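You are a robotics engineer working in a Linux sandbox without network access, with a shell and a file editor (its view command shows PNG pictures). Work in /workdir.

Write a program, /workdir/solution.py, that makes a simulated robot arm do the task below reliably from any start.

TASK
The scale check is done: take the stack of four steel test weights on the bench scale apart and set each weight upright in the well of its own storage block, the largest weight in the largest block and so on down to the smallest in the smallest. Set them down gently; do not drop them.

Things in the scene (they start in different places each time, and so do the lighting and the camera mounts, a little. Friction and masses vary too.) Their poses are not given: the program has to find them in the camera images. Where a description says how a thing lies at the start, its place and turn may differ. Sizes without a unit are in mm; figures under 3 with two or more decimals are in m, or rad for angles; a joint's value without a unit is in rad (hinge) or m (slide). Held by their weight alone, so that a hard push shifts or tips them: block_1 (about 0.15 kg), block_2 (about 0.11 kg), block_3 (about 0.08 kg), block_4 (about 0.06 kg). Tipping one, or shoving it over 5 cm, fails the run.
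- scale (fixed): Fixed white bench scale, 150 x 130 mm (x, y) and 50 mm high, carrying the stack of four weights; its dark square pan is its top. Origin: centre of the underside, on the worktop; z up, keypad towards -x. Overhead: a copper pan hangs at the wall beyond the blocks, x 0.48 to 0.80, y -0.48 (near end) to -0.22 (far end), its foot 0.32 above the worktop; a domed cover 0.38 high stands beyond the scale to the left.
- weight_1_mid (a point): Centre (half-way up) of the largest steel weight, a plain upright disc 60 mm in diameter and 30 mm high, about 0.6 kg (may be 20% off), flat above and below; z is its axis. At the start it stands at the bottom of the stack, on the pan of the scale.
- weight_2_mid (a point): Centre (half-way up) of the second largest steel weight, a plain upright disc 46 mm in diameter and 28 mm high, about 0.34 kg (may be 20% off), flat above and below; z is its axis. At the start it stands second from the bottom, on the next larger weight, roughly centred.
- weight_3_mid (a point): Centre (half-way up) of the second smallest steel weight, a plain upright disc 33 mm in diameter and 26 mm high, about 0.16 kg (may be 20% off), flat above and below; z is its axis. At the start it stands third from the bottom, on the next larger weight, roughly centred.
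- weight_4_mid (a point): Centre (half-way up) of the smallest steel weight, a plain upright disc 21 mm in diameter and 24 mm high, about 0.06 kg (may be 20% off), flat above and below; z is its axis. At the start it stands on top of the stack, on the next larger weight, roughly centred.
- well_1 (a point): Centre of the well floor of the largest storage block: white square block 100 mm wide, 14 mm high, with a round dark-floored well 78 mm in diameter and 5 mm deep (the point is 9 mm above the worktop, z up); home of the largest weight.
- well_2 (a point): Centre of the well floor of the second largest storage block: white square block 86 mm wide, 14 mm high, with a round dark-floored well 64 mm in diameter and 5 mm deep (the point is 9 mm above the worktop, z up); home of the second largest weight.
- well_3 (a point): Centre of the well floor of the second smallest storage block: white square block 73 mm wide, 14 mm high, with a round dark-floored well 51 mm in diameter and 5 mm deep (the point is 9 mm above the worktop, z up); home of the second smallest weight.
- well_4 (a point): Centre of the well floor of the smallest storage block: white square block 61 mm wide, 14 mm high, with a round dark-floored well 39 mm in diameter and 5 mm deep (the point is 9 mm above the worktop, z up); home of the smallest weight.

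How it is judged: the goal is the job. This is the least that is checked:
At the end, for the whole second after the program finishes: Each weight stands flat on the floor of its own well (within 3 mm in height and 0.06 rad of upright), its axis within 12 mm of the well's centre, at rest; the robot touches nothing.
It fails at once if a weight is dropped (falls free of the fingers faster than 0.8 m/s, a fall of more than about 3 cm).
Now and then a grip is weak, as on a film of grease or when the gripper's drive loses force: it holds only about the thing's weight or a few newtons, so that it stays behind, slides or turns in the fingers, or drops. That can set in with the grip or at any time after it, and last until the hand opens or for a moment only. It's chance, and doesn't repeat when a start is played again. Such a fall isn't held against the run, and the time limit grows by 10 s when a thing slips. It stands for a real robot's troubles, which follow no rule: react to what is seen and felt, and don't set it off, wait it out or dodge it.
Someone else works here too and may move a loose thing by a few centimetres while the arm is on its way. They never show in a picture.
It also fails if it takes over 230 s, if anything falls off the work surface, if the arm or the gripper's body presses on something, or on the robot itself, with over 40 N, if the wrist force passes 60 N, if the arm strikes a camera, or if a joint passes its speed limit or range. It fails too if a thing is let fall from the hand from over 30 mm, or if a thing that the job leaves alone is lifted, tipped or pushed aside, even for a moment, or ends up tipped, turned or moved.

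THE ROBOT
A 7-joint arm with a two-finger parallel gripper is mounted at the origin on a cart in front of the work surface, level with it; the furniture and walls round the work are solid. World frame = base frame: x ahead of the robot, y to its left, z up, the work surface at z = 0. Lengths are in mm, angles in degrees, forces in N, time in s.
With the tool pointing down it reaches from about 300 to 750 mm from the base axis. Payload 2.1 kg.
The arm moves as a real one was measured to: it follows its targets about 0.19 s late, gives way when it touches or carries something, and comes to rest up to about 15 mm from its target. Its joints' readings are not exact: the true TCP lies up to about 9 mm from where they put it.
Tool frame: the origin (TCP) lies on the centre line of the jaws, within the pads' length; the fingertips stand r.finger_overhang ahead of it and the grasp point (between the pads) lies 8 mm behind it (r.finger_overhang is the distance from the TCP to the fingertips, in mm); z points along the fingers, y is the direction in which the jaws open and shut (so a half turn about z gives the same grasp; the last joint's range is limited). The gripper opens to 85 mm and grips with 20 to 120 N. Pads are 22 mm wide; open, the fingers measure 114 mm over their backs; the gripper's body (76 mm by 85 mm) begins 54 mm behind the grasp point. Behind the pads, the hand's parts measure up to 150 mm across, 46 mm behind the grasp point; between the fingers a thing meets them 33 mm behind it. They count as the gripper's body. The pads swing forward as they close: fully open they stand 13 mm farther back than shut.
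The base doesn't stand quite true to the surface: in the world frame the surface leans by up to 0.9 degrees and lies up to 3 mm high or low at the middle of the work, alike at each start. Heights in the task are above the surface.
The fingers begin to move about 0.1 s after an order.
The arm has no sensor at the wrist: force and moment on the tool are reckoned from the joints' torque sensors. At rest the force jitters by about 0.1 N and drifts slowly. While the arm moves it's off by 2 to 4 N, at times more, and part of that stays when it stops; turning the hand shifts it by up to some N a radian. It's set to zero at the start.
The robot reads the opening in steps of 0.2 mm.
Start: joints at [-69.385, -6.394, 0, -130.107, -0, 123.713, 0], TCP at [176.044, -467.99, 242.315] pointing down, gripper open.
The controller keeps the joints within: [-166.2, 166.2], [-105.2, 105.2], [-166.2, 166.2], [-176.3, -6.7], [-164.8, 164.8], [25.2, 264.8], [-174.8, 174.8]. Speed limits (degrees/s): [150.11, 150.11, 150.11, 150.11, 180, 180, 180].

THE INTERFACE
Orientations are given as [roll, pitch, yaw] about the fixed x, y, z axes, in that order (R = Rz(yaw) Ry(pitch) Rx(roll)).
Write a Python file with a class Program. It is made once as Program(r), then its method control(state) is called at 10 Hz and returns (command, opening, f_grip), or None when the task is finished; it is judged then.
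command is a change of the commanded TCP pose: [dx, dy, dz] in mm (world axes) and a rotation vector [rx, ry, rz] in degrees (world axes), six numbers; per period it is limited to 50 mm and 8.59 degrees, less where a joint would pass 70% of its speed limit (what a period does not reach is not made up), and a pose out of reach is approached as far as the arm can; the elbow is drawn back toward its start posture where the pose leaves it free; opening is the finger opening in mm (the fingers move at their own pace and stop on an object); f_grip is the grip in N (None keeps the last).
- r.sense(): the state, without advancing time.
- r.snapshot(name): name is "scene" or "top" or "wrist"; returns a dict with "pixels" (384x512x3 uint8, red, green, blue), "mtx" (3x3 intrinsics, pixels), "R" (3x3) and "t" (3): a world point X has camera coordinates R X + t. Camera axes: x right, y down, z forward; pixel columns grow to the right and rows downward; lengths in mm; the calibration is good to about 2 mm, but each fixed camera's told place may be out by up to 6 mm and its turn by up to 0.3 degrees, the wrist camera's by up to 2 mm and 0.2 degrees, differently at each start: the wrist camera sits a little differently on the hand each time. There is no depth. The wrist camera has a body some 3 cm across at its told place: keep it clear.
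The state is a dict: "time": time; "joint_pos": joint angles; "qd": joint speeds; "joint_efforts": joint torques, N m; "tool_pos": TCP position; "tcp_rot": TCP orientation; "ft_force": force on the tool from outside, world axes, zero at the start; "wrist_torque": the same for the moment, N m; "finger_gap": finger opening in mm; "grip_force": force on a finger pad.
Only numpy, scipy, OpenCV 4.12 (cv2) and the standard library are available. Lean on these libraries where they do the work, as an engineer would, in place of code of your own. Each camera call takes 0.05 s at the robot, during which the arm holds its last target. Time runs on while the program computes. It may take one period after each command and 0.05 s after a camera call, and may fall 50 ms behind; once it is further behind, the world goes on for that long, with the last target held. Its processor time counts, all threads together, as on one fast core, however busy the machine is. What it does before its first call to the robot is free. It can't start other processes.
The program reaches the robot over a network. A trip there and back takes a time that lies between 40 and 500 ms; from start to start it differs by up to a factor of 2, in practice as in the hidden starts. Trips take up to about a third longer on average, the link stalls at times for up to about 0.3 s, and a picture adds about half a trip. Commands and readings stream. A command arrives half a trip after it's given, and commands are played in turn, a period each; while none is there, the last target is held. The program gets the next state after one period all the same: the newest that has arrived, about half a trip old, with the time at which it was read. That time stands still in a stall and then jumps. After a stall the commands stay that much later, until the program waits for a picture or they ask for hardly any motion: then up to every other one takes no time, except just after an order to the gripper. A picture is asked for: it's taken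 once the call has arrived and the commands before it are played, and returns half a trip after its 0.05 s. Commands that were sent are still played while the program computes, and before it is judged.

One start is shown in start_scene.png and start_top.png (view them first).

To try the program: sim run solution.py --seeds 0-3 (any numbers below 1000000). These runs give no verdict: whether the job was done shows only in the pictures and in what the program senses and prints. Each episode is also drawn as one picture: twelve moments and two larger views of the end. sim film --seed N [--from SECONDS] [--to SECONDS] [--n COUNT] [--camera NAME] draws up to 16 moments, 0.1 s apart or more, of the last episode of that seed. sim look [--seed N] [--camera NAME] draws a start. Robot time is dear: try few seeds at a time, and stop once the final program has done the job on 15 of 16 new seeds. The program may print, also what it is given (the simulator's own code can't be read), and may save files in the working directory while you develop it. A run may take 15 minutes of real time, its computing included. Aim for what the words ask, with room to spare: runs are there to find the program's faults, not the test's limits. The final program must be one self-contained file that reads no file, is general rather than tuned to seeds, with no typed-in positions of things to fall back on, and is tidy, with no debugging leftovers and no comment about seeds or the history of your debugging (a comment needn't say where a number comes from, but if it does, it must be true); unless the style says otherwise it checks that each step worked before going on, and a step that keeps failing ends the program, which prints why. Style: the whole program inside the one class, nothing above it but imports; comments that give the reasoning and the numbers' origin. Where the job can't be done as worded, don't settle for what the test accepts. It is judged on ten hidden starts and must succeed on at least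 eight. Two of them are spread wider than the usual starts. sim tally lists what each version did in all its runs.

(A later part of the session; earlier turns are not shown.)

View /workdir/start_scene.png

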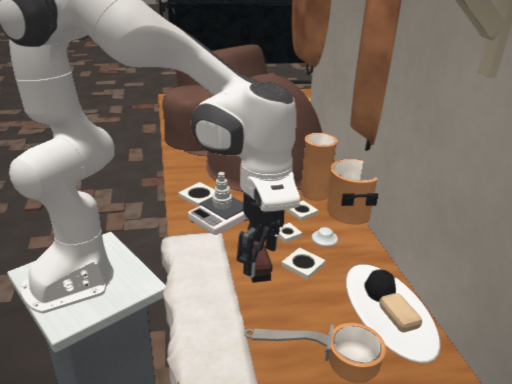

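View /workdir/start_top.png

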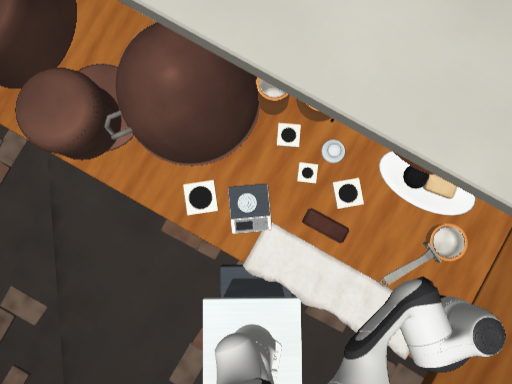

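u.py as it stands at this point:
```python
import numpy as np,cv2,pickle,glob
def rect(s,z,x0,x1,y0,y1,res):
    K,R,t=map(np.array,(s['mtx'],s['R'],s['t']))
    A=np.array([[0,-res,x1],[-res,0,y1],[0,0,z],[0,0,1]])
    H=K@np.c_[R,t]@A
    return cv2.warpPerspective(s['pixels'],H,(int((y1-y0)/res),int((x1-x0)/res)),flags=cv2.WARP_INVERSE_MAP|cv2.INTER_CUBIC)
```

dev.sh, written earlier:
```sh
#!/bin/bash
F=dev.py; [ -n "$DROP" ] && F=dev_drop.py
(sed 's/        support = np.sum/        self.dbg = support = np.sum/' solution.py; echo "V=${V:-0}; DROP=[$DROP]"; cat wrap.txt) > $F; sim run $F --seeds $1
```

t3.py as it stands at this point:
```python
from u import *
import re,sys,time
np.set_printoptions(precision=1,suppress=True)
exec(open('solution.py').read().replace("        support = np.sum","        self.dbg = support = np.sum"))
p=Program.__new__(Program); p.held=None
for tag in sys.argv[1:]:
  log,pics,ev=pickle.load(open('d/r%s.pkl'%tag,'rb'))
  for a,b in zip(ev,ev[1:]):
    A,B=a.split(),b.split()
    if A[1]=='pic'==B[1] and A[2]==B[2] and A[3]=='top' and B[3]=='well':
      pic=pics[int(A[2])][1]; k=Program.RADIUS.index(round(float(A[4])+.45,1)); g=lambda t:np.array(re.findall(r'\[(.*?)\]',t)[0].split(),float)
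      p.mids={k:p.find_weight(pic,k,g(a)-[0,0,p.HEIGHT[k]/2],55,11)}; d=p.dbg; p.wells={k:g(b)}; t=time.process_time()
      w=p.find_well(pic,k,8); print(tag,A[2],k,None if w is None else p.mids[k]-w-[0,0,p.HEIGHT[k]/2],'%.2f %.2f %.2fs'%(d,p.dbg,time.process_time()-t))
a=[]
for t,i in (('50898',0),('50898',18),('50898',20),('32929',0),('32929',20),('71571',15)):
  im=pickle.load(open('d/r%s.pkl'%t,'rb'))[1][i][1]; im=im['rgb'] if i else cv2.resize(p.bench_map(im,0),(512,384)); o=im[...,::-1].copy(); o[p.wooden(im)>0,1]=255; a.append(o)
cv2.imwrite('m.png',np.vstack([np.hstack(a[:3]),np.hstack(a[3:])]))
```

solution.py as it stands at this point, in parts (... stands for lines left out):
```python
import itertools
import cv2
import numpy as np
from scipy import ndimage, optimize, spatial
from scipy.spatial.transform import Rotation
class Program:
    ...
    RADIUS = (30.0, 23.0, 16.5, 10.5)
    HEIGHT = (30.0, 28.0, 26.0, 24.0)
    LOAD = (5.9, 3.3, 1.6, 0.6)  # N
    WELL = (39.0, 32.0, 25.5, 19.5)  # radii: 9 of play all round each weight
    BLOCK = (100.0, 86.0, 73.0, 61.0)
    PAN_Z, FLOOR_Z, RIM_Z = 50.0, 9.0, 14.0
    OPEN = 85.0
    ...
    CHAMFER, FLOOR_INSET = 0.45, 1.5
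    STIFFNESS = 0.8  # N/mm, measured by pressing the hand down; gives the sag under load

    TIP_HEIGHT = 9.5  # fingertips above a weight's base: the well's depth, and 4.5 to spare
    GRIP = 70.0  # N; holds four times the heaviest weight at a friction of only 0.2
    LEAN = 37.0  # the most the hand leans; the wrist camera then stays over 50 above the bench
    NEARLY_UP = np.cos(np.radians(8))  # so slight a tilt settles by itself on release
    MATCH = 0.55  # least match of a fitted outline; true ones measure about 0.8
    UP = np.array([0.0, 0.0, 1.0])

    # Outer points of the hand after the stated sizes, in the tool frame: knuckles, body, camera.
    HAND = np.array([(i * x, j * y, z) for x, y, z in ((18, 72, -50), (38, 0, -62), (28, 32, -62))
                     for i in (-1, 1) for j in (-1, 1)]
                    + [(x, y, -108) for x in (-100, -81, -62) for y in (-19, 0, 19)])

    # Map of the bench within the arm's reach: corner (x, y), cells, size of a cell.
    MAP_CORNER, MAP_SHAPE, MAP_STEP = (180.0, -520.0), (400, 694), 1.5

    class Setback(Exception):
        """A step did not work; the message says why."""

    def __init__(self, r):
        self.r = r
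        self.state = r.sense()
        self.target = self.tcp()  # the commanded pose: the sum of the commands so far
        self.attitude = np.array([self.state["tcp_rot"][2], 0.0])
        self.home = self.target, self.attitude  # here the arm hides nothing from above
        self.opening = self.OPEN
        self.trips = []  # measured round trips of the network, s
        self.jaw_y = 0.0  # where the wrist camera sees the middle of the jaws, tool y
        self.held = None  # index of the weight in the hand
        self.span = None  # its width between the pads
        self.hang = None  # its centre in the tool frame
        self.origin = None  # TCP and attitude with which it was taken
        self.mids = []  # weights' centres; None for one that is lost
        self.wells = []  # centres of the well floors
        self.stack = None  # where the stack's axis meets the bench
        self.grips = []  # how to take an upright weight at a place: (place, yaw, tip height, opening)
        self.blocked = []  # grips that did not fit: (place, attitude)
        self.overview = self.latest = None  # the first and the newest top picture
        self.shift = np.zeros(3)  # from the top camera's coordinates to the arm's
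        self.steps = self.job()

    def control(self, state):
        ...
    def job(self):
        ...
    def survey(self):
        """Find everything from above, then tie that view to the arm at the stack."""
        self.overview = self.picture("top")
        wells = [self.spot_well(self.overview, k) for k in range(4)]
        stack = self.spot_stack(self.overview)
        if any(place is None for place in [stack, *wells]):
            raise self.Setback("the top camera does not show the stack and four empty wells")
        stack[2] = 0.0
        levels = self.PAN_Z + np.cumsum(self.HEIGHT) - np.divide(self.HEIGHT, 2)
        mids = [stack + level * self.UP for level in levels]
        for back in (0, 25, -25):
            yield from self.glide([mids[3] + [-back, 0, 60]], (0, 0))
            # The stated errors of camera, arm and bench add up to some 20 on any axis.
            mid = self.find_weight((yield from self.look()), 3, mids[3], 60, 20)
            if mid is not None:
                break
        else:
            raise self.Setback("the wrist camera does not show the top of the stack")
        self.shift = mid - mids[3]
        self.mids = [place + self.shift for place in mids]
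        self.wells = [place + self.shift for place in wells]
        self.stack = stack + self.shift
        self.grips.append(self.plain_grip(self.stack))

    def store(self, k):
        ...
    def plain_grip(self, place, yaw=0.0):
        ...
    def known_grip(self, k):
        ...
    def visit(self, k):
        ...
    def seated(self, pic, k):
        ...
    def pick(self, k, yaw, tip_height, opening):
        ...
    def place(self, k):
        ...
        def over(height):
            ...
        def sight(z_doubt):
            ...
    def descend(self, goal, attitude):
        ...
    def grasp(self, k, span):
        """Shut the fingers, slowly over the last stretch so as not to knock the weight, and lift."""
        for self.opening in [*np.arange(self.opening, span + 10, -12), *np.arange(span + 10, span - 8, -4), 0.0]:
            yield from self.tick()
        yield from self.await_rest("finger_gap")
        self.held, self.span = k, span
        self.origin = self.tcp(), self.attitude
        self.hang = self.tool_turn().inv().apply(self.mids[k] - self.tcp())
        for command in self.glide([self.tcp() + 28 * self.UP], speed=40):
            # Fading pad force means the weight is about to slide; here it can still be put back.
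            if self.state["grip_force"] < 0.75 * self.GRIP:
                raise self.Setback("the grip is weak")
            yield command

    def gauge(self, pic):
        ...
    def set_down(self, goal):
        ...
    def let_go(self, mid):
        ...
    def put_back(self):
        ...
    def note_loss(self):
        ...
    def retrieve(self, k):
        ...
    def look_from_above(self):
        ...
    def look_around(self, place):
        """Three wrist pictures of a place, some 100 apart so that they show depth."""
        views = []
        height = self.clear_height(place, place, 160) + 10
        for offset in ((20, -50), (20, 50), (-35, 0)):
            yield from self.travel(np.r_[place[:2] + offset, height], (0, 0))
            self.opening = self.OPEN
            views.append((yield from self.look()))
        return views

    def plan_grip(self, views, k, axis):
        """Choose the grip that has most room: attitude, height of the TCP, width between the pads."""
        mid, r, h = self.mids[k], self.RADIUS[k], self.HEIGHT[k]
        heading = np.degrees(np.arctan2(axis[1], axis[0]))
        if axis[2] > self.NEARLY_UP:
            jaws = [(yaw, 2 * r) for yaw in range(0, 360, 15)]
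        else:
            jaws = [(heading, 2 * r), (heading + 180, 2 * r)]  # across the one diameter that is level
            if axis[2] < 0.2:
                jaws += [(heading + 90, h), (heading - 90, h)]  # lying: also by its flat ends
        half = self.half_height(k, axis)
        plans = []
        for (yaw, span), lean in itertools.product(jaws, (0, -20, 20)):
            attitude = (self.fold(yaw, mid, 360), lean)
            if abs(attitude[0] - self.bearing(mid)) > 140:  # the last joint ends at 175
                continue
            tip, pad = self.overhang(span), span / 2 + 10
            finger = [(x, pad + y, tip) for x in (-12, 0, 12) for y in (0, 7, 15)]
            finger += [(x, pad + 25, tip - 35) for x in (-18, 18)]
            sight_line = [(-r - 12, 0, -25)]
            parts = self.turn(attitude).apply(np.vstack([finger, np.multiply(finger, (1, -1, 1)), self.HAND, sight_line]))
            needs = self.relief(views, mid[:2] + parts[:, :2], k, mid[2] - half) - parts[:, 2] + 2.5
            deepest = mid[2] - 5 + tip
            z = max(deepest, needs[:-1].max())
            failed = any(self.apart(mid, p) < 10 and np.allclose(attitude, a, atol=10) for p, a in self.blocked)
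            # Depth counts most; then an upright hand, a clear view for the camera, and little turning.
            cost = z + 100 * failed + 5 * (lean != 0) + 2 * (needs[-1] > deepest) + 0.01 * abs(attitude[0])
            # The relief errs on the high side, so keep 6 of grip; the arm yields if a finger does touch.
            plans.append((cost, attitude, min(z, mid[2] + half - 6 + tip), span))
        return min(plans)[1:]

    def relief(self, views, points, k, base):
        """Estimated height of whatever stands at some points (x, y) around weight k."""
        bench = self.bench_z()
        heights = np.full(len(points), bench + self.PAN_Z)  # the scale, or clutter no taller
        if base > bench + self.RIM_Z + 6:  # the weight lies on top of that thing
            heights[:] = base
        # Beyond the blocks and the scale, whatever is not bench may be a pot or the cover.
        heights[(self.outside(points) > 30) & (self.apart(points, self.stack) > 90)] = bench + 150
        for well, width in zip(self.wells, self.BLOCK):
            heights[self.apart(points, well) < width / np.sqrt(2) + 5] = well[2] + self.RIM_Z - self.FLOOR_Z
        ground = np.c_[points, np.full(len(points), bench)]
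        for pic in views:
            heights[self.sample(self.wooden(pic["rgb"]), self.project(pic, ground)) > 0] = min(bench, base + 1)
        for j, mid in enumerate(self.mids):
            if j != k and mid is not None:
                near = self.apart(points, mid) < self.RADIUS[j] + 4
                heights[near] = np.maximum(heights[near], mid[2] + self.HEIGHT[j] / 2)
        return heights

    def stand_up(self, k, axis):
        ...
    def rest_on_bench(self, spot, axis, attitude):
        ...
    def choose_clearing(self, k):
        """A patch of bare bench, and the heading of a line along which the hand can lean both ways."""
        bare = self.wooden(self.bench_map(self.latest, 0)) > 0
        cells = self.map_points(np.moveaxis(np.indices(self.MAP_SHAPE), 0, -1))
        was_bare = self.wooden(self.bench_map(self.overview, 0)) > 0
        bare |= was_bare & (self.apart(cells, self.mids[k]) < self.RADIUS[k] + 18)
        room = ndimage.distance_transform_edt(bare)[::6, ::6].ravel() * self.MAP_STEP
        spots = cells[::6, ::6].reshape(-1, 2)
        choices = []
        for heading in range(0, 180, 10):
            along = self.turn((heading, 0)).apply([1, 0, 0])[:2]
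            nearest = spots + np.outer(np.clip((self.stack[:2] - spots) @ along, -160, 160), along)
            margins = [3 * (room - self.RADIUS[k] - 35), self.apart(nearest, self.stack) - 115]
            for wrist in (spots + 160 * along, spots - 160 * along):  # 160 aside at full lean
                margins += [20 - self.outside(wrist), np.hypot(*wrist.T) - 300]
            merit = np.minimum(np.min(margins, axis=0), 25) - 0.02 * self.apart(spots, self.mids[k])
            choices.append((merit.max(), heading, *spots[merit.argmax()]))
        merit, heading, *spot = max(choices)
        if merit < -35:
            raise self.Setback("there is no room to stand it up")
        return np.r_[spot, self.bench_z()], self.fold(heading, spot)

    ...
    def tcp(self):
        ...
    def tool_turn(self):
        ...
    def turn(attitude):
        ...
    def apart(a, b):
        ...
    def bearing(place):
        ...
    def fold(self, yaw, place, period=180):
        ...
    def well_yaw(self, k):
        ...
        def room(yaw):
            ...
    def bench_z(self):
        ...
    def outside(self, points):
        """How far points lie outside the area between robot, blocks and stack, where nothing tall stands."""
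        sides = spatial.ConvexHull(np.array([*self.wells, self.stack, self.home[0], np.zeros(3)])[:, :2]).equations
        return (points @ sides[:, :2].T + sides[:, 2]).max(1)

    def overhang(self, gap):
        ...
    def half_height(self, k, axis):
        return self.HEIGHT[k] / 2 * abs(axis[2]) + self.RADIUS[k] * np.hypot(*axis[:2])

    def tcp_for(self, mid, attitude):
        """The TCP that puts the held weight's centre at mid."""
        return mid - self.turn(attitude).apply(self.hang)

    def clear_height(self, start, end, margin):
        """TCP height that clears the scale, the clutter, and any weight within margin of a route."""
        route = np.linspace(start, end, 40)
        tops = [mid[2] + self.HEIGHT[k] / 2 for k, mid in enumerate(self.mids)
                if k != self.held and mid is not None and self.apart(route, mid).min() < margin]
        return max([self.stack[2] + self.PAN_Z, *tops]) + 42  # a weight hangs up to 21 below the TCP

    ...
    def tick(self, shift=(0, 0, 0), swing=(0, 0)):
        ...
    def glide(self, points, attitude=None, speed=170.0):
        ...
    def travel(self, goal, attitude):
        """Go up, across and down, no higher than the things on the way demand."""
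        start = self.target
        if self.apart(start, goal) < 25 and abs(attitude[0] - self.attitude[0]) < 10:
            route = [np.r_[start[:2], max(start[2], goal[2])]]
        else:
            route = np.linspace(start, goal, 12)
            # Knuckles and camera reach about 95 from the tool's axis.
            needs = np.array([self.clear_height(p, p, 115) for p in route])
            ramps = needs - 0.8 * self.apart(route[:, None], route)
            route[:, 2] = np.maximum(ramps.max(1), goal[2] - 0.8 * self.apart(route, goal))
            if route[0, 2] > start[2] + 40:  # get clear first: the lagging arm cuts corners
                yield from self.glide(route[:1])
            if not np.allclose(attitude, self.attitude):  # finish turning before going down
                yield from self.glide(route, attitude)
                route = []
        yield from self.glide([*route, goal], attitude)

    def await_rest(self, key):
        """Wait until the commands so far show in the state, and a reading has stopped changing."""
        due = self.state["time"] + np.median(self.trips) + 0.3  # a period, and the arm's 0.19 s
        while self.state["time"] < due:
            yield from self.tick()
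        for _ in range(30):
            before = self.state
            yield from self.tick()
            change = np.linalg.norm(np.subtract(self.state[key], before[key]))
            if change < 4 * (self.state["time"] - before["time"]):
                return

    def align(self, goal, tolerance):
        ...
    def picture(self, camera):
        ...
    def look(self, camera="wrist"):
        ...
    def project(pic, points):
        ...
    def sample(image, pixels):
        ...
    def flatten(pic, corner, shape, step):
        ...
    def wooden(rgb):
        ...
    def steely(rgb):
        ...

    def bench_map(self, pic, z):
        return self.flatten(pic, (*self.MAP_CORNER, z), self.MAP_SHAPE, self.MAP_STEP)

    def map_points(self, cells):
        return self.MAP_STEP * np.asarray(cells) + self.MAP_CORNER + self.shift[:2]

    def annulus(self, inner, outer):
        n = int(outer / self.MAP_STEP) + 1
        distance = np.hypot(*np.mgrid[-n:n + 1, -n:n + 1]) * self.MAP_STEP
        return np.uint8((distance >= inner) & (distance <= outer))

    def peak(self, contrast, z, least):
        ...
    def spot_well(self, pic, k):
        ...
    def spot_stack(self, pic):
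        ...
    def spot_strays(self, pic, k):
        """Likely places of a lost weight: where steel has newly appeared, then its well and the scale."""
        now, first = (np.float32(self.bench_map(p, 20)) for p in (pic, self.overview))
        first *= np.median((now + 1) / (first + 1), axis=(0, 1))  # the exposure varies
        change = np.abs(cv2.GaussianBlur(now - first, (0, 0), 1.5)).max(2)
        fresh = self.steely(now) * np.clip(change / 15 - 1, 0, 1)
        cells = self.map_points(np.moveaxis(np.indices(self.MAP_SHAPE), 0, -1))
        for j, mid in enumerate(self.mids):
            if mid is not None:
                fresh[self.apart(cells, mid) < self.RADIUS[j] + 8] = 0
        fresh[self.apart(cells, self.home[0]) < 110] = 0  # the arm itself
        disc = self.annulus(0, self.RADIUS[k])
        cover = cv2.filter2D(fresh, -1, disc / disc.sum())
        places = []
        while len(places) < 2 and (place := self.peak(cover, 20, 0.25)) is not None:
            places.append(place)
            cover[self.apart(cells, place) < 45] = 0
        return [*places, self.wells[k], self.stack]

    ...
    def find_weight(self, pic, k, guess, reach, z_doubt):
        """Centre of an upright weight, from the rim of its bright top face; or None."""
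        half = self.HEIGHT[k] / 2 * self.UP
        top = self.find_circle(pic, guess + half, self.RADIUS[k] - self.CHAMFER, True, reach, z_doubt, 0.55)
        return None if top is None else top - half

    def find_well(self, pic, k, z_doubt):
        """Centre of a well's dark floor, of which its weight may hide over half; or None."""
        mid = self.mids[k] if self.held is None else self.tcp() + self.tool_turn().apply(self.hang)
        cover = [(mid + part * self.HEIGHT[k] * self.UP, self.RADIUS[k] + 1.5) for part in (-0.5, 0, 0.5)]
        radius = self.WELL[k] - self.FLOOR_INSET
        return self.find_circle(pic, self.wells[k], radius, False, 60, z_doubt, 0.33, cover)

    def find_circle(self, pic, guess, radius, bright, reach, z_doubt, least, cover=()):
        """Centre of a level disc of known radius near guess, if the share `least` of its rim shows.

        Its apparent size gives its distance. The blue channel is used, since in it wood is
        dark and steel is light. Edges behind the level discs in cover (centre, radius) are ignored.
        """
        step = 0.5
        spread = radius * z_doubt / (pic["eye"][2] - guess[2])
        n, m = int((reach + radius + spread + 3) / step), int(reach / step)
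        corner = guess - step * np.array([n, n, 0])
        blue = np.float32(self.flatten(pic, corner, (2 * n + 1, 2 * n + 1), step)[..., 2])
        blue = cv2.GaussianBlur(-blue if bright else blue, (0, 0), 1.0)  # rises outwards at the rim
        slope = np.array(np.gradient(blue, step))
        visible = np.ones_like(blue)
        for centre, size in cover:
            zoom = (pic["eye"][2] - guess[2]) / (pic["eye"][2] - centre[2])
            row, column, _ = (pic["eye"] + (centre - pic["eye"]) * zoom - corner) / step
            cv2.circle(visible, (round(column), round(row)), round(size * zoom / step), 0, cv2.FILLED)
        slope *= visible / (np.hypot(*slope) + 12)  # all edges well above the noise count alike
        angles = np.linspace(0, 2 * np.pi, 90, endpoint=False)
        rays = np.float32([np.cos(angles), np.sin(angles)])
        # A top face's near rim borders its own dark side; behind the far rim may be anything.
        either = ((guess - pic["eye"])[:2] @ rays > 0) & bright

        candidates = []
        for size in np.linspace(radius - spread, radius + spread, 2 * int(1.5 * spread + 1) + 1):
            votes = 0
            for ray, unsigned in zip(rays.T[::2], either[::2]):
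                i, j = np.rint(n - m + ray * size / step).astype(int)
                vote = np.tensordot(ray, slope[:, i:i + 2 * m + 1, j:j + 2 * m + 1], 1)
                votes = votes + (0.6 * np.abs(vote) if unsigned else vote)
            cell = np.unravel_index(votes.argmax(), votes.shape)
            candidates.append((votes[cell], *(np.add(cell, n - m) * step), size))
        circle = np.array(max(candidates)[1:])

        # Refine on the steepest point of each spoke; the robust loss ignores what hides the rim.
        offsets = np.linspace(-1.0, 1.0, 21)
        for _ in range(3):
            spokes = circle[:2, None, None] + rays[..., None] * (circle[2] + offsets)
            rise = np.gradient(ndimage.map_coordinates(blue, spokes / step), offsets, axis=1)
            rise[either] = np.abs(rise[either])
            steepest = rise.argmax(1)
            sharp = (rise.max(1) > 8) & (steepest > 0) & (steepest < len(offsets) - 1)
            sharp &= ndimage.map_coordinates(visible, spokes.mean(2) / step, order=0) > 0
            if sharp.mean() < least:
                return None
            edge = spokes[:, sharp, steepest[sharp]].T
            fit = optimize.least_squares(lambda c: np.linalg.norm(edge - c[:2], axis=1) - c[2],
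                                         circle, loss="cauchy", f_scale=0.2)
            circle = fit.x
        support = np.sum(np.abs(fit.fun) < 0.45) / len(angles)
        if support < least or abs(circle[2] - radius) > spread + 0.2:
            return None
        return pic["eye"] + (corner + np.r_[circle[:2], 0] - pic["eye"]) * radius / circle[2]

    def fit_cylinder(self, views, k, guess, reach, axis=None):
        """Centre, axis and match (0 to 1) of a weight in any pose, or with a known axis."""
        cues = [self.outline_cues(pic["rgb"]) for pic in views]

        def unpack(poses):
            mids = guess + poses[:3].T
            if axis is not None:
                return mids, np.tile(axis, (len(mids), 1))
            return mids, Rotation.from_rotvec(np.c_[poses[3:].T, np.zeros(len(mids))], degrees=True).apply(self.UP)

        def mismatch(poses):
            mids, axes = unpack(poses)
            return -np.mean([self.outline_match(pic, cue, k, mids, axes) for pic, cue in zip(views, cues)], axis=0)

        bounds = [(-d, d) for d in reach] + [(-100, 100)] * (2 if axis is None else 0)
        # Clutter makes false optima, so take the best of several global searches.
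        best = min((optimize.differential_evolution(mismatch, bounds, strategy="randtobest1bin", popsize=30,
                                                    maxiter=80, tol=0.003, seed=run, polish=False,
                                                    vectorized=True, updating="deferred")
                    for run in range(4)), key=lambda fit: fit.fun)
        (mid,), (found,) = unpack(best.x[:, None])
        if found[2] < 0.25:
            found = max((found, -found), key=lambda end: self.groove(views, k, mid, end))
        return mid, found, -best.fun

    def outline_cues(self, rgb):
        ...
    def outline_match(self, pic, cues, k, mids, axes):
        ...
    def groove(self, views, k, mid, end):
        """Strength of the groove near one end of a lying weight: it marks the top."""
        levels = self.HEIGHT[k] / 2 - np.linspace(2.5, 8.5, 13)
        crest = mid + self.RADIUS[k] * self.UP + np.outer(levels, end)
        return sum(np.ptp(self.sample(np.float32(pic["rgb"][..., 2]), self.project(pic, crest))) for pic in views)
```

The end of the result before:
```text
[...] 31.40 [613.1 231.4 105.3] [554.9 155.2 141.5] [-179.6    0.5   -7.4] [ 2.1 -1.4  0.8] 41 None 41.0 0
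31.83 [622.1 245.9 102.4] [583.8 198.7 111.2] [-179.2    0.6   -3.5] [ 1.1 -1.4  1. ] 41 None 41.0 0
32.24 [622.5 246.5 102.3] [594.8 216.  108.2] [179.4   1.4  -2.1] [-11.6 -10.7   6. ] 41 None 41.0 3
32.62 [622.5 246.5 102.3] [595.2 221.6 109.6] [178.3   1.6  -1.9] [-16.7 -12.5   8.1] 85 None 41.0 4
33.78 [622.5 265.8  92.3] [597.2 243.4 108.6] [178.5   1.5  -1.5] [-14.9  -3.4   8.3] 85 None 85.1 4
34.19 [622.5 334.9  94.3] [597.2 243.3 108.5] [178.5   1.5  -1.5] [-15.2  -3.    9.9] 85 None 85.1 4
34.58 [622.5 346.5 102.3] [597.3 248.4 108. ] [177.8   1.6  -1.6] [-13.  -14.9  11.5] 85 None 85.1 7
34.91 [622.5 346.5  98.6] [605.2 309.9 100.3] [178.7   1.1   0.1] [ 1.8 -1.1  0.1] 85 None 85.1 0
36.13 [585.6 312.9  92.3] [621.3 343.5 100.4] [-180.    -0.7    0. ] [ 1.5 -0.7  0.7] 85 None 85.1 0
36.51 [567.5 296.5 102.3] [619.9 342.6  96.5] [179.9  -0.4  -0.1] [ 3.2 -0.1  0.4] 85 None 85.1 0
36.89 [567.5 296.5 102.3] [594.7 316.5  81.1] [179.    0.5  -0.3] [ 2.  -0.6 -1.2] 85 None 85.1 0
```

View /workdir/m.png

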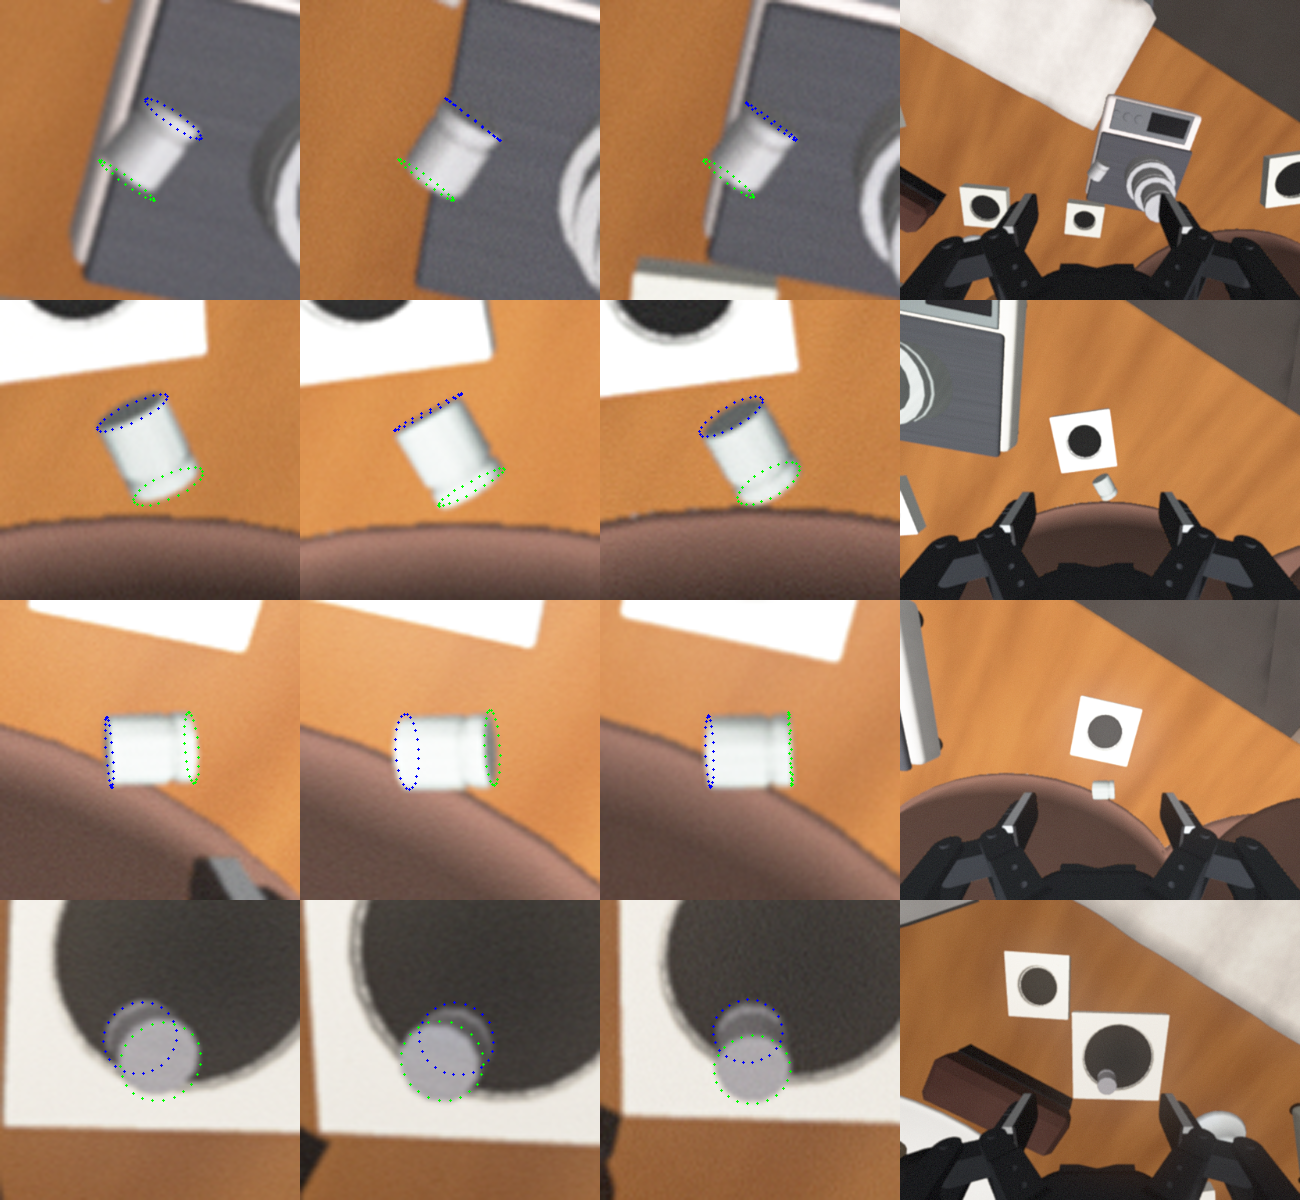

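```bash
cd /workdir; python3 - <<'E'
exec(open('ed.py').read())
rep("(400, 694)","(440, 694)")
rep('''        self.shift = np.zeros(3)''','''        self.leeway = None  # map of the distance to the nearest tall thing
        self.refuge = None  # map of the nearest cell where the open hand clears those
        self.shift = np.zeros(3)''')
rep('''        self.grips.append(self.plain_grip(self.stack))
''','''        self.grips.append(self.plain_grip(self.stack))
        self.map_tall_things()
''')
rep('''    def annulus(''','''    def map_grid(self):
        return self.map_points(np.moveaxis(np.indices(self.MAP_SHAPE), 0, -1))

    def map_cells(self, points):
        cells = np.rint((points[..., :2] - self.map_points((0, 0))) / self.MAP_STEP).astype(int)
        return tuple(np.clip(cells, 0, np.subtract(self.MAP_SHAPE, 1)).T)

    def map_tall_things(self):
        """Whatever is large and lies beyond the blocks and the scale counts as tall: cover, pots, wall."""
        cells = self.map_grid()
        beyond = (self.outside(cells) > 25) & (self.apart(cells, self.stack) > 80)
        beyond &= cells[..., 0] > min(self.stack[0], max(self.wells, key=lambda well: well[1])[0])
        tall = np.uint8(beyond & (self.wooden(self.bench_map(self.overview, 0)) == 0))
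        tall = cv2.morphologyEx(tall, cv2.MORPH_OPEN, self.annulus(0, 44))  # drops the loose clutter
        self.leeway = ndimage.distance_transform_edt(tall == 0) * self.MAP_STEP
        # The hand is 150 across.
        self.refuge = np.dstack(ndimage.distance_transform_edt(self.leeway < 80, return_indices=True)[1])

    def keep_clear(self, points):
        """The nearest (x, y) at which the hand stays off the tall things."""
        return self.map_points(self.refuge[self.map_cells(points)])

    def annulus(''')
s=s.replace("cells = self.map_points(np.moveaxis(np.indices(self.MAP_SHAPE), 0, -1))","cells = self.map_grid()")
rep("sides[:, 2]).max(1)","sides[:, 2]).max(-1)")
sect("        # Beyond the blocks and the scale, whatever","        for well, width","        heights[self.leeway[self.map_cells(points)] < 5] = bench + 150  # above every part of the hand\n")
rep("np.r_[place[:2] + offset, height]","np.r_[self.keep_clear(place[:2] + offset), height]")
rep("(0, -20, 20)","(0, -15, 15, -30, 30)")
rep("5 * (lean != 0)","0.25 * abs(lean)")
sect('''        start = self.target
        if self.apart(start, goal) < 25''',"    def await_rest",'''        start = self.target
        speed = 170 if self.held is None else 130
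        if self.apart(start, goal) < 25 and abs(attitude[0] - self.attitude[0]) < 10:
            route = [np.r_[start[:2], max(start[2], goal[2])]]
        else:
            route = np.linspace(start, goal, 12)
            route[1:-1, :2] = self.keep_clear(route[1:-1])
            # Knuckles and camera reach about 95 from the tool's axis.
            needs = np.array([self.clear_height(p, 115) for p in route])
            needs[-1] = max(needs[-1], goal[2])
            ramps = np.max(needs - 0.8 * self.apart(route[:, None], route), axis=1)
            # A weight is carried as low as may be; the empty hand has no reason to dip.
            route[:, 2] = np.maximum(ramps, route[:, 2]) if self.held is None else ramps
            route[0, 2] = max(route[0, 2], start[2])
            if route[0, 2] > start[2] + 40:  # get clear first: the lagging arm cuts corners
                yield from self.glide(route[:1])
            if not np.allclose(attitude, self.attitude):  # finish turning before going down
                yield from self.glide(route, attitude, speed)
                route = []
        yield from self.glide([*route, goal], attitude, speed)

''')
sect("    def clear_height(","        return max([self.stack",'''    def clear_height(self, place, margin):
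        """TCP height that clears the scale, the clutter, and any weight within margin of a place."""
        tops = [mid[2] + self.HEIGHT[k] / 2 for k, mid in enumerate(self.mids)
                if k != self.held and mid is not None and self.apart(place, mid) < margin]
''')
rep("self.clear_height(place, place, 160)","self.clear_height(place, 160)")
rep('''        top = self.find_circle(pic, guess + half, self.RADIUS[k] - self.CHAMFER, True, reach, z_doubt, 0.55)
''','''        r, least, cover = self.RADIUS[k], 0.55, []
        if self.held is not None:  # the squeezed pads cut off 2 of the rim on either side
            least, pad = 0.35, self.tool_turn().apply([0, r + 16, 0])
            cover = [(guess + half + side * pad, 20) for side in (-1, 1)]
        top = self.find_circle(pic, guess + half, r - self.CHAMFER, True, reach, z_doubt, least, cover)
''')
rep('''        self.hang = self.tool_turn().inv().apply(self.mids[k] - self.tcp())
''','''        self.hang = self.tool_turn().inv().apply(self.mids[k] - self.tcp())
        self.hang[1] = self.jaw_y  # the jaws have centred it
''')
rep('''        if found[2] < 0.25:
''','''        if found[2] < 0.3:  # within the fit's error of lying flat
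            found = np.r_[found[:2], 0] / np.hypot(*found[:2])
''')
rep("if axis[2] < 0.2:","if axis[2] == 0:")
sect("        levels = self.HEIGHT[k] / 2 - np.linspace(2.5","        crest =","        levels = self.HEIGHT[k] / 2 - np.linspace(3, 8, 11)\n")
s=s[:s.index("        return sum(np.ptp(")]+'''        shades = [self.sample(np.float32(pic["rgb"][..., 2]), self.project(pic, crest)) for pic in views]
        return sum(np.ptp(np.diff(shade)) for shade in shades)
'''
save()
E
cat > t4.py <<'E'
from u import *
import re,sys,time
np.set_printoptions(precision=1,suppress=True)
exec(open('solution.py').read().replace("        support = np.sum","        self.dbg = support = np.sum"))
p=Program.__new__(Program)
for f in glob.glob('d/r*.pkl'):
  log,pics,ev=pickle.load(open(f,'rb')); o={}
  for i,(c,pic,st) in enumerate(pics):
    if st['grip_force']>30:
      k=int(np.argmin(abs(np.array(p.RADIUS)*2-3-st['finger_gap']))); p.held=k; p.state=st; p.hang=np.array([-1.,0,[1,5,7.5,8.5][k]]); p.dbg=0
      o.setdefault(k,[]).append('%s%.2f'%(p.gauge(pic) and p.hang,p.dbg))
  for k in (3,2): print(f,k,*o.get(k,[]))
for f in glob.glob('d/c*.pkl'):
  a,o=pickle.load(open(f,'rb')); n=p.fit_cylinder(*a); print(f,o[1],n[1])
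E
python3 t4.py
```

```text
d/r14936940.pkl 3 False0.00 [-1.2  2.   9.6]0.56 [-1.3  1.9  9.3]0.54
d/r14936940.pkl 2 [-1.4  1.7  6.4]0.68 [-1.1  1.8  8.9]0.69 [-0.8  1.7  7.3]0.66
d/r71571.pkl 3 [-2.4  1.7  6.5]0.56 [-1.9  1.2  7.2]0.54 [-1.9  1.7  6.8]0.51
d/r71571.pkl 2 [-1.9  1.7  6. ]0.67 [0.5 1.7 6.2]0.67 [-0.6  1.7  5.2]0.68 [0.6 1.8 6. ]0.66
d/r15866315.pkl 3 [-2.2 -0.   7.2]0.56 [-0.8  0.   9.1]0.54 [-1.1 -0.1  8.7]0.53
d/r15866315.pkl 2 [-1.7 -0.1  6.2]0.69 [-0.3 -0.1  8. ]0.67 [-0.6 -0.1  7.6]0.60
d/r43785.pkl 3 [-2.1 -0.4  7.1]0.54
d/r43785.pkl 2
d/r50898.pkl 3 [-2.  -0.3  6.5]0.53 [-0.9 -0.7  7.8]0.56 [-1.1 -0.3  7.8]0.52
d/r50898.pkl 2 [-0.3 -0.3  6.1]0.66 [ 0.8 -0.6  7.7]0.68 [ 1.  -0.4  7.7]0.60
d/r35495.pkl 3 [-2.6  0.7  7.1]0.54
d/r35495.pkl 2
d/r32929.pkl 3 [-2.2  1.1  6.8]0.53 [-1.7  1.3  6.8]0.54 [-2.1  0.9  6.6]0.54
d/r32929.pkl 2 [-2.3  1.1  6.5]0.68 [-1.2  0.5  8.1]0.67 [-1.1  1.2  7.7]0.64
d/r2639.pkl 3 [-2.2  0.4  7.4]0.54 [-1.1  0.4  9.2]0.54 [-1.1  0.3  8.9]0.53
d/r2639.pkl 2 [-0.8  0.4  5.1]0.68 [-0.1 -0.2  6. ]0.68 [0.  0.5 6.2]0.63
d/r18264.pkl 3 [-2.9  0.   6.1]0.54 False0.00
d/r18264.pkl 2
d/r15940782.pkl 3 [-2.6  1.1  7. ]0.56 [-1.2  0.8  8.9]0.56 [-1.6  1.   8.3]0.49
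d/r15940782.pkl 2 [-2.4  1.   5.1]0.68 [-1.7  1.6  7.4]0.68 [-1.7  0.8  6. ]0.66
d/r15837973.pkl 3 [-2.1  0.2  7.4]0.53 [-0.7  0.3  9.4]0.53 [-1.1  0.1  8.7]0.54
d/r15837973.pkl 2 [-1.6  0.2  5.5]0.66 [-0.3 -0.   7.4]0.61 [-0.9  0.1  6.4]0.61
d/r57365.pkl 3 [-2.4 -0.   8.5]0.53 [-2.1 -0.   7.2]0.56
d/r57365.pkl 2
d/c50898_40.pkl [ 0.4 -0.9  0. ] [-0.4  0.9 -0. ]
d/c50898_30.pkl [-0.4  0.9 -0. ] [-0.4  0.9  0. ]
d/c43785_8.pkl [-0.1  1.   0. ] [-0.1  1.  -0. ]
d/c50898_20.pkl [ 0.3 -0.9  0. ] [-0.3  0.9  0. ]
d/c50898_35.pkl [-0.4  0.9 -0. ] [-0.4  0.9 -0. ]
d/c35495_8.pkl [0.9 0.5 0.1] [ 0.9  0.5 -0. ]
d/c32929_25.pkl [-0. -0.  1.] [-0. -0.  1.]
d/c50898_25.pkl [-0.4  0.9 -0. ] [-0.4  0.9  0. ]
d/c32929_20.pkl [-0. -0.  1.] [-0. -0.  1.]
d/c57365_12.pkl [ 0.8 -0.6  0.2] [ 0.8 -0.6  0. ]
d/c18264_11.pkl [0. 0. 1.] [0. 0. 1.]
d/c71571_15.pkl [-0.1  0.   1. ] [-0.1  0.   1. ]
```

```bash
cd /workdir; cat > t5.py <<'E'
from u import *
np.set_printoptions(precision=1,suppress=True)
exec(open('solution.py').read().replace("        circle = np.array(max(candidates)[1:])","        circle = np.array(max(candidates)[1:]); self.D=(blue,visible,circle.copy()); print(np.array(candidates))"))
p=Program.__new__(Program); a=[]
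for t,i in (('14936940',4),('18264',7),('18264',4)):
  c,pic,st=pickle.load(open('d/r%s.pkl'%t,'rb'))[1][i]
  p.held=3;p.state=st;p.hang=np.array([-1.,0,1]);print(p.gauge(pic),p.hang)
  b,v,c=p.D; im=cv2.resize(np.uint8(np.dstack([-b,-b,np.where(v,-b,160)])),None,fx=4,fy=4); cv2.circle(im,(int(c[1]*8+2),int(c[0]*8+2)),int(c[2]*8),(0,255,0)); a.append(cv2.resize(im,(480,480)))
cv2.imwrite('m.png',np.hstack(a))
E
python3 t5.py
```

View /workdir/m.png

```text
[[21.6 23.  27.5  8.9]
 [21.  23.5 26.5  9.5]
 [17.7 24.  26.  10.1]
 [13.2 23.5 25.  10.6]
 [11.8 24.  25.  11.2]]
True [-2.6  1.6  7.7]
[[19.5 23.5 29.   8.9]
 [19.4 24.  28.5  9.5]
 [17.8 24.  29.  10.1]
 [12.8 25.  29.5 10.6]
 [11.1 26.  29.  11.2]]
True [-2.2  0.   7.2]
[[19.  23.5 29.   8.9]
 [19.3 24.  28.5  9.5]
 [18.  24.  29.  10.1]
 [13.6 24.5 29.  10.6]
 [11.1 22.  29.5 11.2]]
True [-2.9 -0.   6.1]
```

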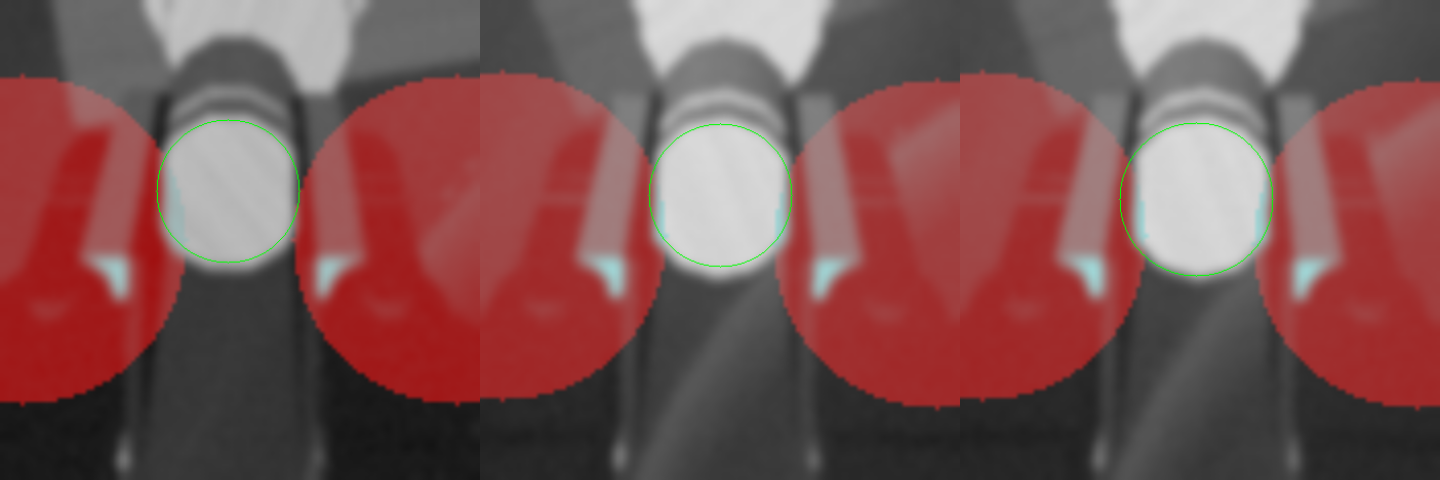

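```bash
cd /workdir; python3 - <<'E'
exec(open('ed.py').read())
sect("        r, least, cover = self.RADIUS[k], 0.55","        return None if top is None",'''        rays = self.RAYS
        if self.held is not None:  # the squeezed pads cut 2 off either side: leave out that, and a margin
            jaw = self.tool_turn().apply([0, 1, 0])[:2]
            rays = rays[:, np.abs(jaw @ rays) < 1 - 3.2 / self.RADIUS[k]]
        top = self.find_circle(pic, guess + half, self.RADIUS[k] - self.CHAMFER, True, reach, z_doubt, 0.55, rays)
''')
rep("0.33, cover)","0.33, self.RAYS, cover)")
rep("z_doubt, least, cover=())","z_doubt, least, rays, cover=())")
rep('''        angles = np.linspace(0, 2 * np.pi, 90, endpoint=False)
        rays = np.float32([np.cos(angles), np.sin(angles)])
''','')
rep("/ len(angles)","/ len(sharp)")
rep("if the share `least` of its rim shows.","if the share `least` of the rays meet its rim.")
rep('''    UP = np.array([0.0, 0.0, 1.0])
''','''    UP = np.array([0.0, 0.0, 1.0])
    RAYS = np.float32([f(np.radians(np.arange(0, 360, 4))) for f in (np.cos, np.sin)])  # to probe a rim
''')
rep('''            found = max((found''','''            if axis is None:
                return self.fit_cylinder(views, k, mid, (4, 4, 4), found)
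            found = max((found''')
save()
E
python3 t4.py | cut -c1-150;  DROP=3,2 ./dev.sh 11-13
```

```text
d/r14936940.pkl 3 [-2.6  1.6  7.6]1.00 [-1.2  2.1  9.6]1.00 [-1.3  2.   9.4]0.91
d/r14936940.pkl 2 [-1.4  1.7  6.4]1.00 [-1.   1.8  9. ]1.00 [-0.8  1.7  7.3]0.98
d/r71571.pkl 3 [-2.2  1.7  6.8]1.00 [-1.8  1.2  7.3]1.00 [-1.8  1.7  7. ]0.98
d/r71571.pkl 2 [-1.8  1.7  6.2]1.00 [0.5 1.8 6.3]0.96 [-0.7  1.7  5.1]0.98 [0.6 1.8 6.1]0.96
d/r15866315.pkl 3 [-2.  -0.   7.6]1.00 [-0.7  0.   9.3]1.00 [-1.  -0.1  8.8]1.00
d/r15866315.pkl 2 [-1.6 -0.1  6.4]1.00 [-0.3 -0.1  8.1]1.00 [-0.5 -0.1  7.7]0.94
d/r43785.pkl 3 [-2.1 -0.4  7.2]1.00
d/r43785.pkl 2
d/r50898.pkl 3 [-2.  -0.3  6.6]1.00 [-0.9 -0.7  7.7]1.00 [-1.1 -0.3  7.8]0.98
d/r50898.pkl 2 [-0.3 -0.3  6.1]1.00 [ 0.8 -0.6  7.7]1.00 [ 1.  -0.3  7.7]0.94
d/r35495.pkl 3 [-2.6  0.7  7.2]1.00
d/r35495.pkl 2
d/r32929.pkl 3 [-2.3  1.1  6.8]1.00 [-1.7  1.4  6.9]1.00 [-2.   1.   6.7]0.98
d/r32929.pkl 2 [-2.3  1.1  6.5]1.00 [-1.2  0.5  8.1]1.00 [-1.1  1.2  7.8]0.98
d/r2639.pkl 3 [-2.1  0.4  7.6]1.00 [-1.   0.4  9.3]1.00 [-0.9  0.3  9.1]0.95
d/r2639.pkl 2 [-0.9  0.4  5.1]1.00 [-0.2 -0.2  5.9]1.00 [0.2 0.5 6.5]0.96
d/r18264.pkl 3 [-3.1 -0.   5.9]1.00 [-2.3  0.   7. ]1.00
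d/r18264.pkl 2
d/r15940782.pkl 3 [-2.6  1.1  7.1]1.00 [-1.2  0.8  9. ]1.00 [-1.6  0.9  8.4]0.95
d/r15940782.pkl 2 [-2.3  1.   5.1]1.00 [-1.6  1.6  7.6]1.00 [-1.5  0.9  6.2]1.00
d/r15837973.pkl 3 [-1.9  0.3  7.5]1.00 [-0.5  0.4  9.6]1.00 [-1.   0.1  8.8]1.00
d/r15837973.pkl 2 [-1.6  0.2  5.5]1.00 [-0.3 -0.   7.5]0.93 [-0.9  0.2  6.3]0.96
d/r57365.pkl 3 [-2.4 -0.   8.5]1.00 [-2.  -0.   7.4]1.00
d/r57365.pkl 2
d/c50898_40.pkl [ 0.4 -0.9  0. ] [-0.4  0.9 -0. ]
d/c50898_30.pkl [-0.4  0.9 -0. ] [-0.4  0.9  0. ]
d/c43785_8.pkl [-0.1  1.   0. ] [-0.1  1.  -0. ]
d/c50898_20.pkl [ 0.3 -0.9  0. ] [-0.3  0.9  0. ]
d/c50898_35.pkl [-0.4  0.9 -0. ] [-0.4  0.9 -0. ]
d/c35495_8.pkl [0.9 0.5 0.1] [ 0.9  0.5 -0. ]
d/c32929_25.pkl [-0. -0.  1.] [-0. -0.  1.]
d/c50898_25.pkl [-0.4  0.9 -0. ] [ 0.4 -0.9 -0. ]
d/c32929_20.pkl [-0. -0.  1.] [-0. -0.  1.]
d/c57365_12.pkl [ 0.8 -0.6  0.2] [-0.8  0.6 -0. ]
d/c18264_11.pkl [0. 0. 1.] [0. 0. 1.]
d/c71571_15.pkl [-0.1  0.   1. ] [-0.1  0.   1. ]
seed 11: ran (38.23 s, 0.99 s of it while the program computed)
  peaks (forces smoothed over 0.04 s; joint_speed as a share of its limit): {'wrist_N': 4.49, 'joint_speed': 0.26}
  printed:
    tag 57365
    17.6 INJECT drop 4 0.6523750864761011
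    Weight 4: it slipped out of the fingers.
    27.3 cyl pic 8 [528.7 -47.9  41.9] [533.6 -48.3  11.3] [-25.2  -0.6  96.8] 0.80
    27.3 grip [ 1.3 15.  16.9 21. ]
    Traceback (most recent call last):
      File "/workdir/dev_drop.py", line 892, in control
        try: o=super().control(st)
               ~~~~~~~~~~~~~~~^^^^
      File "/workdir/dev_drop.py", line 79, in control
        return next(self.steps), self.opening, self.GRIP
               ~~~~^^^^^^^^^^^^
      File "/workdir/dev_drop.py", line 91, in job
        yield from self.store(k)
      File "/workdir/dev_drop.py", line 134, in store
        yield from self.retrieve(k)
      File "/workdir/dev_drop.py", line 349, in retrieve
        yield from self.stand_up(k, axis)
      File "/workdir/dev_drop.py", line 431, in stand_up
        spot, line = self.choose_clearing(k)
                     ~~~~~~~~~~~~~~~~~~~~^^^
      File "/workdir/dev_drop.py", line 922, in choose_clearing
        o=super().choose_clearing(*a); s.say('clearing',*o); return o
      File "/workdir/dev_drop.py", line 469, in choose_clearing
        bare = self.wooden(self.bench_map(self.latest, 0)) > 0
                           ~~~~~~~~~~~~~~^^^^^^^^^^^^^^^^
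      File "/workdir/dev_drop.py", line 672, in bench_map
        return self.flatten(pic, (*self.MAP_CORNER, z), self.MAP_SHAPE, self.MAP_STEP)
               ~~~~~~~~~~~~^^^^^^^^^^^^^^^^^^^^^^^^^^^^^^^^^^^^^^^^^^^^^^^^^^^^^^^^^^^
      File "/workdir/dev_drop.py", line 649, in flatten
        return cv2.warpPerspective(pic["rgb"], pic["P"] @ plane, shape[::-1],
                                   ~~~^^^^^^^
    TypeError: 'NoneType' object is not subscriptable
    
    36.4 end trip 0.48
seed 12: ran (211.76 s, 9.14 s of it while the program computed)
  peaks (forces smoothed over 0.04 s; joint_speed as a share of its limit): {'wrist_N': 25.27, 'joint_speed': 0.65}
  printed:
    tag 35495
    15.6 INJECT drop 4 0.48182383850602367
    Weight 4: it slipped out of the fingers.
    22.6 strays [582.3 242.1  21.7] [513.3 162.6  10.7] [448.8  27.6   1.7]
    33.2 cyl pic 8 [584.9 247.2   9.5] [584.6 247.2   9.5] [-63.9  76.9   0. ] 0.64
    33.2 cyl pic 8 [582.3 242.1  43.7] [584.6 247.2   9.5] [-63.9  76.9   0. ] 0.64
    33.2 grip [39.7  0.  24.5 24. ]
    Weight 4: the hand is held up by something.
    39.7 pic 9 top 10.05 [584.6 247.2  21.5] None None 0.00
    46.6 strays [582.3 242.1  21.7] [513.3 162.6  10.7] [448.8  27.6   1.7]
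    57.1 cyl pic 13 [584.9 247.4   9.7] [584.7 247.4   9.8] [-63.3  77.4  -0. ] 0.64
    57.1 cyl pic 13 [582.3 242.1  43.7] [584.7 247.4   9.8] [-63.3  77.4  -0. ] 0.64
    57.1 grip [-50.7   0.   24.9  21. ]
    Weight 4: the hand is held up by something.
    67.1 pic 14 top 10.05 [584.7 247.4  21.8] None None 0.00
    74.1 strays [582.3 242.1  21.7] [513.3 162.6  10.7] [448.8  27.6   1.7]
    84.6 cyl pic 18 [584.8 247.2   9.9] [584.4 247.3  10.1] [-64.1  76.7  -0. ] 0.64
    84.6 cyl pic 18 [582.3 242.1  43.7] [584.4 247.3  10.1] [-64.1  76.7  -0. ] 0.64
    84.6 grip [129.9   0.   25.2  21. ]
    Weight 4: the hand is held up by something.
    97.5 pic 19 top 10.05 [584.4 247.3  22.1] None None 0.00
    104.5 strays [582.3 242.1  21.7] [513.3 162.6  10.7] [448.8  27.6   1.7]
    115.0 cyl pic 23 [584.8 247.4   9.5] [584.8 247.4   9.6] [-63.2  77.5  -0. ] 0.64
    115.0 cyl pic 23 [582.3 242.1  43.7] [584.8 247.4   9.6] [-63.2  77.5  -0. ] 0.64
    115.0 grip [-50.8 -15.   24.7  21. ]
    Weight 4: the hand is held up by something.
    125.0 pic 24 top 10.05 [584.8 247.4  21.6] None None 0.00
    132.1 strays [582.3 242.1  21.7] [513.3 162.6  10.7] [448.8  27.6   1.7]
    142.4 cyl pic 28 [585.  247.1   9.6] [584.6 247.2   9.8] [-64.3  76.6   0. ] 0.64
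    142.4 cyl pic 28 [582.3 242.1  43.7] [584.6 247.2   9.8] [-64.3  76.6   0. ] 0.64
    142.4 grip [130.   15.   24.9  21. ]
    Weight 4: the hand is held up by something.
    158.1 pic 29 top 10.05 [584.6 247.2  21.8] None None 0.00
    165.1 strays [582.3 242.1  21.7] [513.3 162.6  10.7] [448.8  27.6   1.7]
    175.5 cyl pic 33 [584.8 247.2   9.9] [584.5 247.3  10.2] [-64.8  76.2   0. ] 0.64
    175.5 cyl pic 33 [582.3 242.1  43.7] [584.5 247.3  10.2] [-64.8  76.2   0. ] 0.64
    175.5 grip [-49.6 -30.   25.4  21. ]
    Weight 4: the hand is held up by something.
    185.5 pic 34 top 10.05 [584.5 247.3  22.2] None None 0.00
    192.5 strays [582.3 242.1  21.7] [513.3 162.6  10.7] [448.8  27.6   1.7]
    202.9 cyl pic 38 [584.7 246.9   9.8] [584.8 247.    9.4] [-61.4  78.9  -0. ] 0.62
    202.9 cyl pic 38 [582.3 242.1  43.7] [584.8 247.    9.4] [-61.4  78.9  -0. ] 0.62
    202.9 grip [ 37.9 -15.   24.5  24. ]
    Weight 4: the hand is held up by something.
    210.2 pic 39 top 10.05 [584.8 247.   21.4] None None 0.00
    Giving up: weight 4 keeps failing: the hand is held up by something.
    210.2 end trip 0.34
seed 13: stopped at 230.01 s: out of time (230.01 s, 12.82 s of it while the program computed)
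  peaks (forces smoothed over 0.04 s; joint_speed as a share of its limit): {'wrist_N': 8.1, 'joint_speed': 0.68}; upsets: ['block_1 was moved 32 mm at 2.4 s']
  printed:
    tag 43785
    17.3 INJECT drop 4 0.48259363675749284
    Weight 4: it slipped out of the fingers.
    25.5 strays [503.4 265.   20.5] [ 369.9 -372.5   20.5] [534.9 304.    9.5] [498.9  70.    0.5]
    36.2 cyl pic 8 [511.1 267.3  14.8] [510.4 267.3  14. ] [ 94.7 -32.    0. ] 0.66
    36.2 cyl pic 8 [503.4 265.   42.5] [510.4 267.3  14. ] [ 94.7 -32.    0. ] 0.66
    36.2 grip [71.3  0.  19.5 24. ]
    47.4 clearing [342.9  37.    0.5] 80.0
    61.4 cyl pic 9 [343.6  38.   11.5] [345.   35.9   8.6] [16.6 98.6 -0. ] 0.79
    105.7 pic 15 top 10.05 [545.6 303.3  38. ] None None 0.52
    112.8 strays [540.9 305.5  20.5] [ 369.9 -372.5   20.5] [545.  303.6  10.9] [498.9  70.    0.5]
    123.6 cyl pic 19 [540.9 305.5  42.5] [545.3 306.2  10.1] [ 32.6 -13.9  93.5] 0.54
    134.7 cyl pic 22 [ 369.9 -372.5   42.5] [ 399.2 -379.6    9.5] [85.8  7.1 50.9] 0.30
    145.4 cyl pic 25 [545.  303.6  42.5] [545.5 306.4   9.8] [ 32.9 -15.   93.2] 0.54
    153.6 cyl pic 28 [473.7  74.4  39.4] [472.9  74.7  41.9] [99.8 -6.6  0. ] 0.48
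    153.6 cyl pic 28 [498.9  70.   42.5] [472.9  74.7  41.9] [99.8 -6.6  0. ] 0.48
    Weight 4: it is nowhere to be seen.
    160.4 strays [540.9 305.5  20.5] [ 369.9 -372.5   20.5] [545.  303.6  10.9] [498.9  70.    0.5]
    171.4 cyl pic 32 [540.9 305.5  42.5] [545.5 306.5  10.7] [ 30.1 -17.   93.8] 0.54
    182.6 cyl pic 35 [ 353.4 -399.8   -0.4] [ 349.5 -401.1    3.6] [-63.6  77.2   0. ] 0.20
    182.6 cyl pic 35 [ 369.9 -372.5   42.5] [ 349.5 -401.1    3.6] [-63.6  77.2   0. ] 0.20
    193.8 cyl pic 38 [545.  303.6  42.5] [545.6 306.5  10.5] [ 32.1 -19.2  92.7] 0.54
    202.5 cyl pic 41 [473.6  74.6  39.5] [473.1  76.3  42.2] [99.7 -7.3  0. ] 0.48
    202.5 cyl pic 41 [498.9  70.   42.5] [473.1  76.3  42.2] [99.7 -7.3  0. ] 0.48
    Weight 4: it is nowhere to be seen.
    209.2 strays [540.9 305.5  20.5] [ 369.9 -372.5   20.5] [545.  303.6  10.9] [498.9  70.    0.5]
    220.2 cyl pic 45 [540.9 305.5  42.5] [544.5 304.7  12.2] [33.  -1.3 94.4] 0.54
seed 11 drawn, picture: /workdir/pics/film_20_11.png
seed 12 drawn, picture: /workdir/pics/film_20_12.png
seed 13 drawn, picture: /workdir/pics/film_20_13.png
3 run
```

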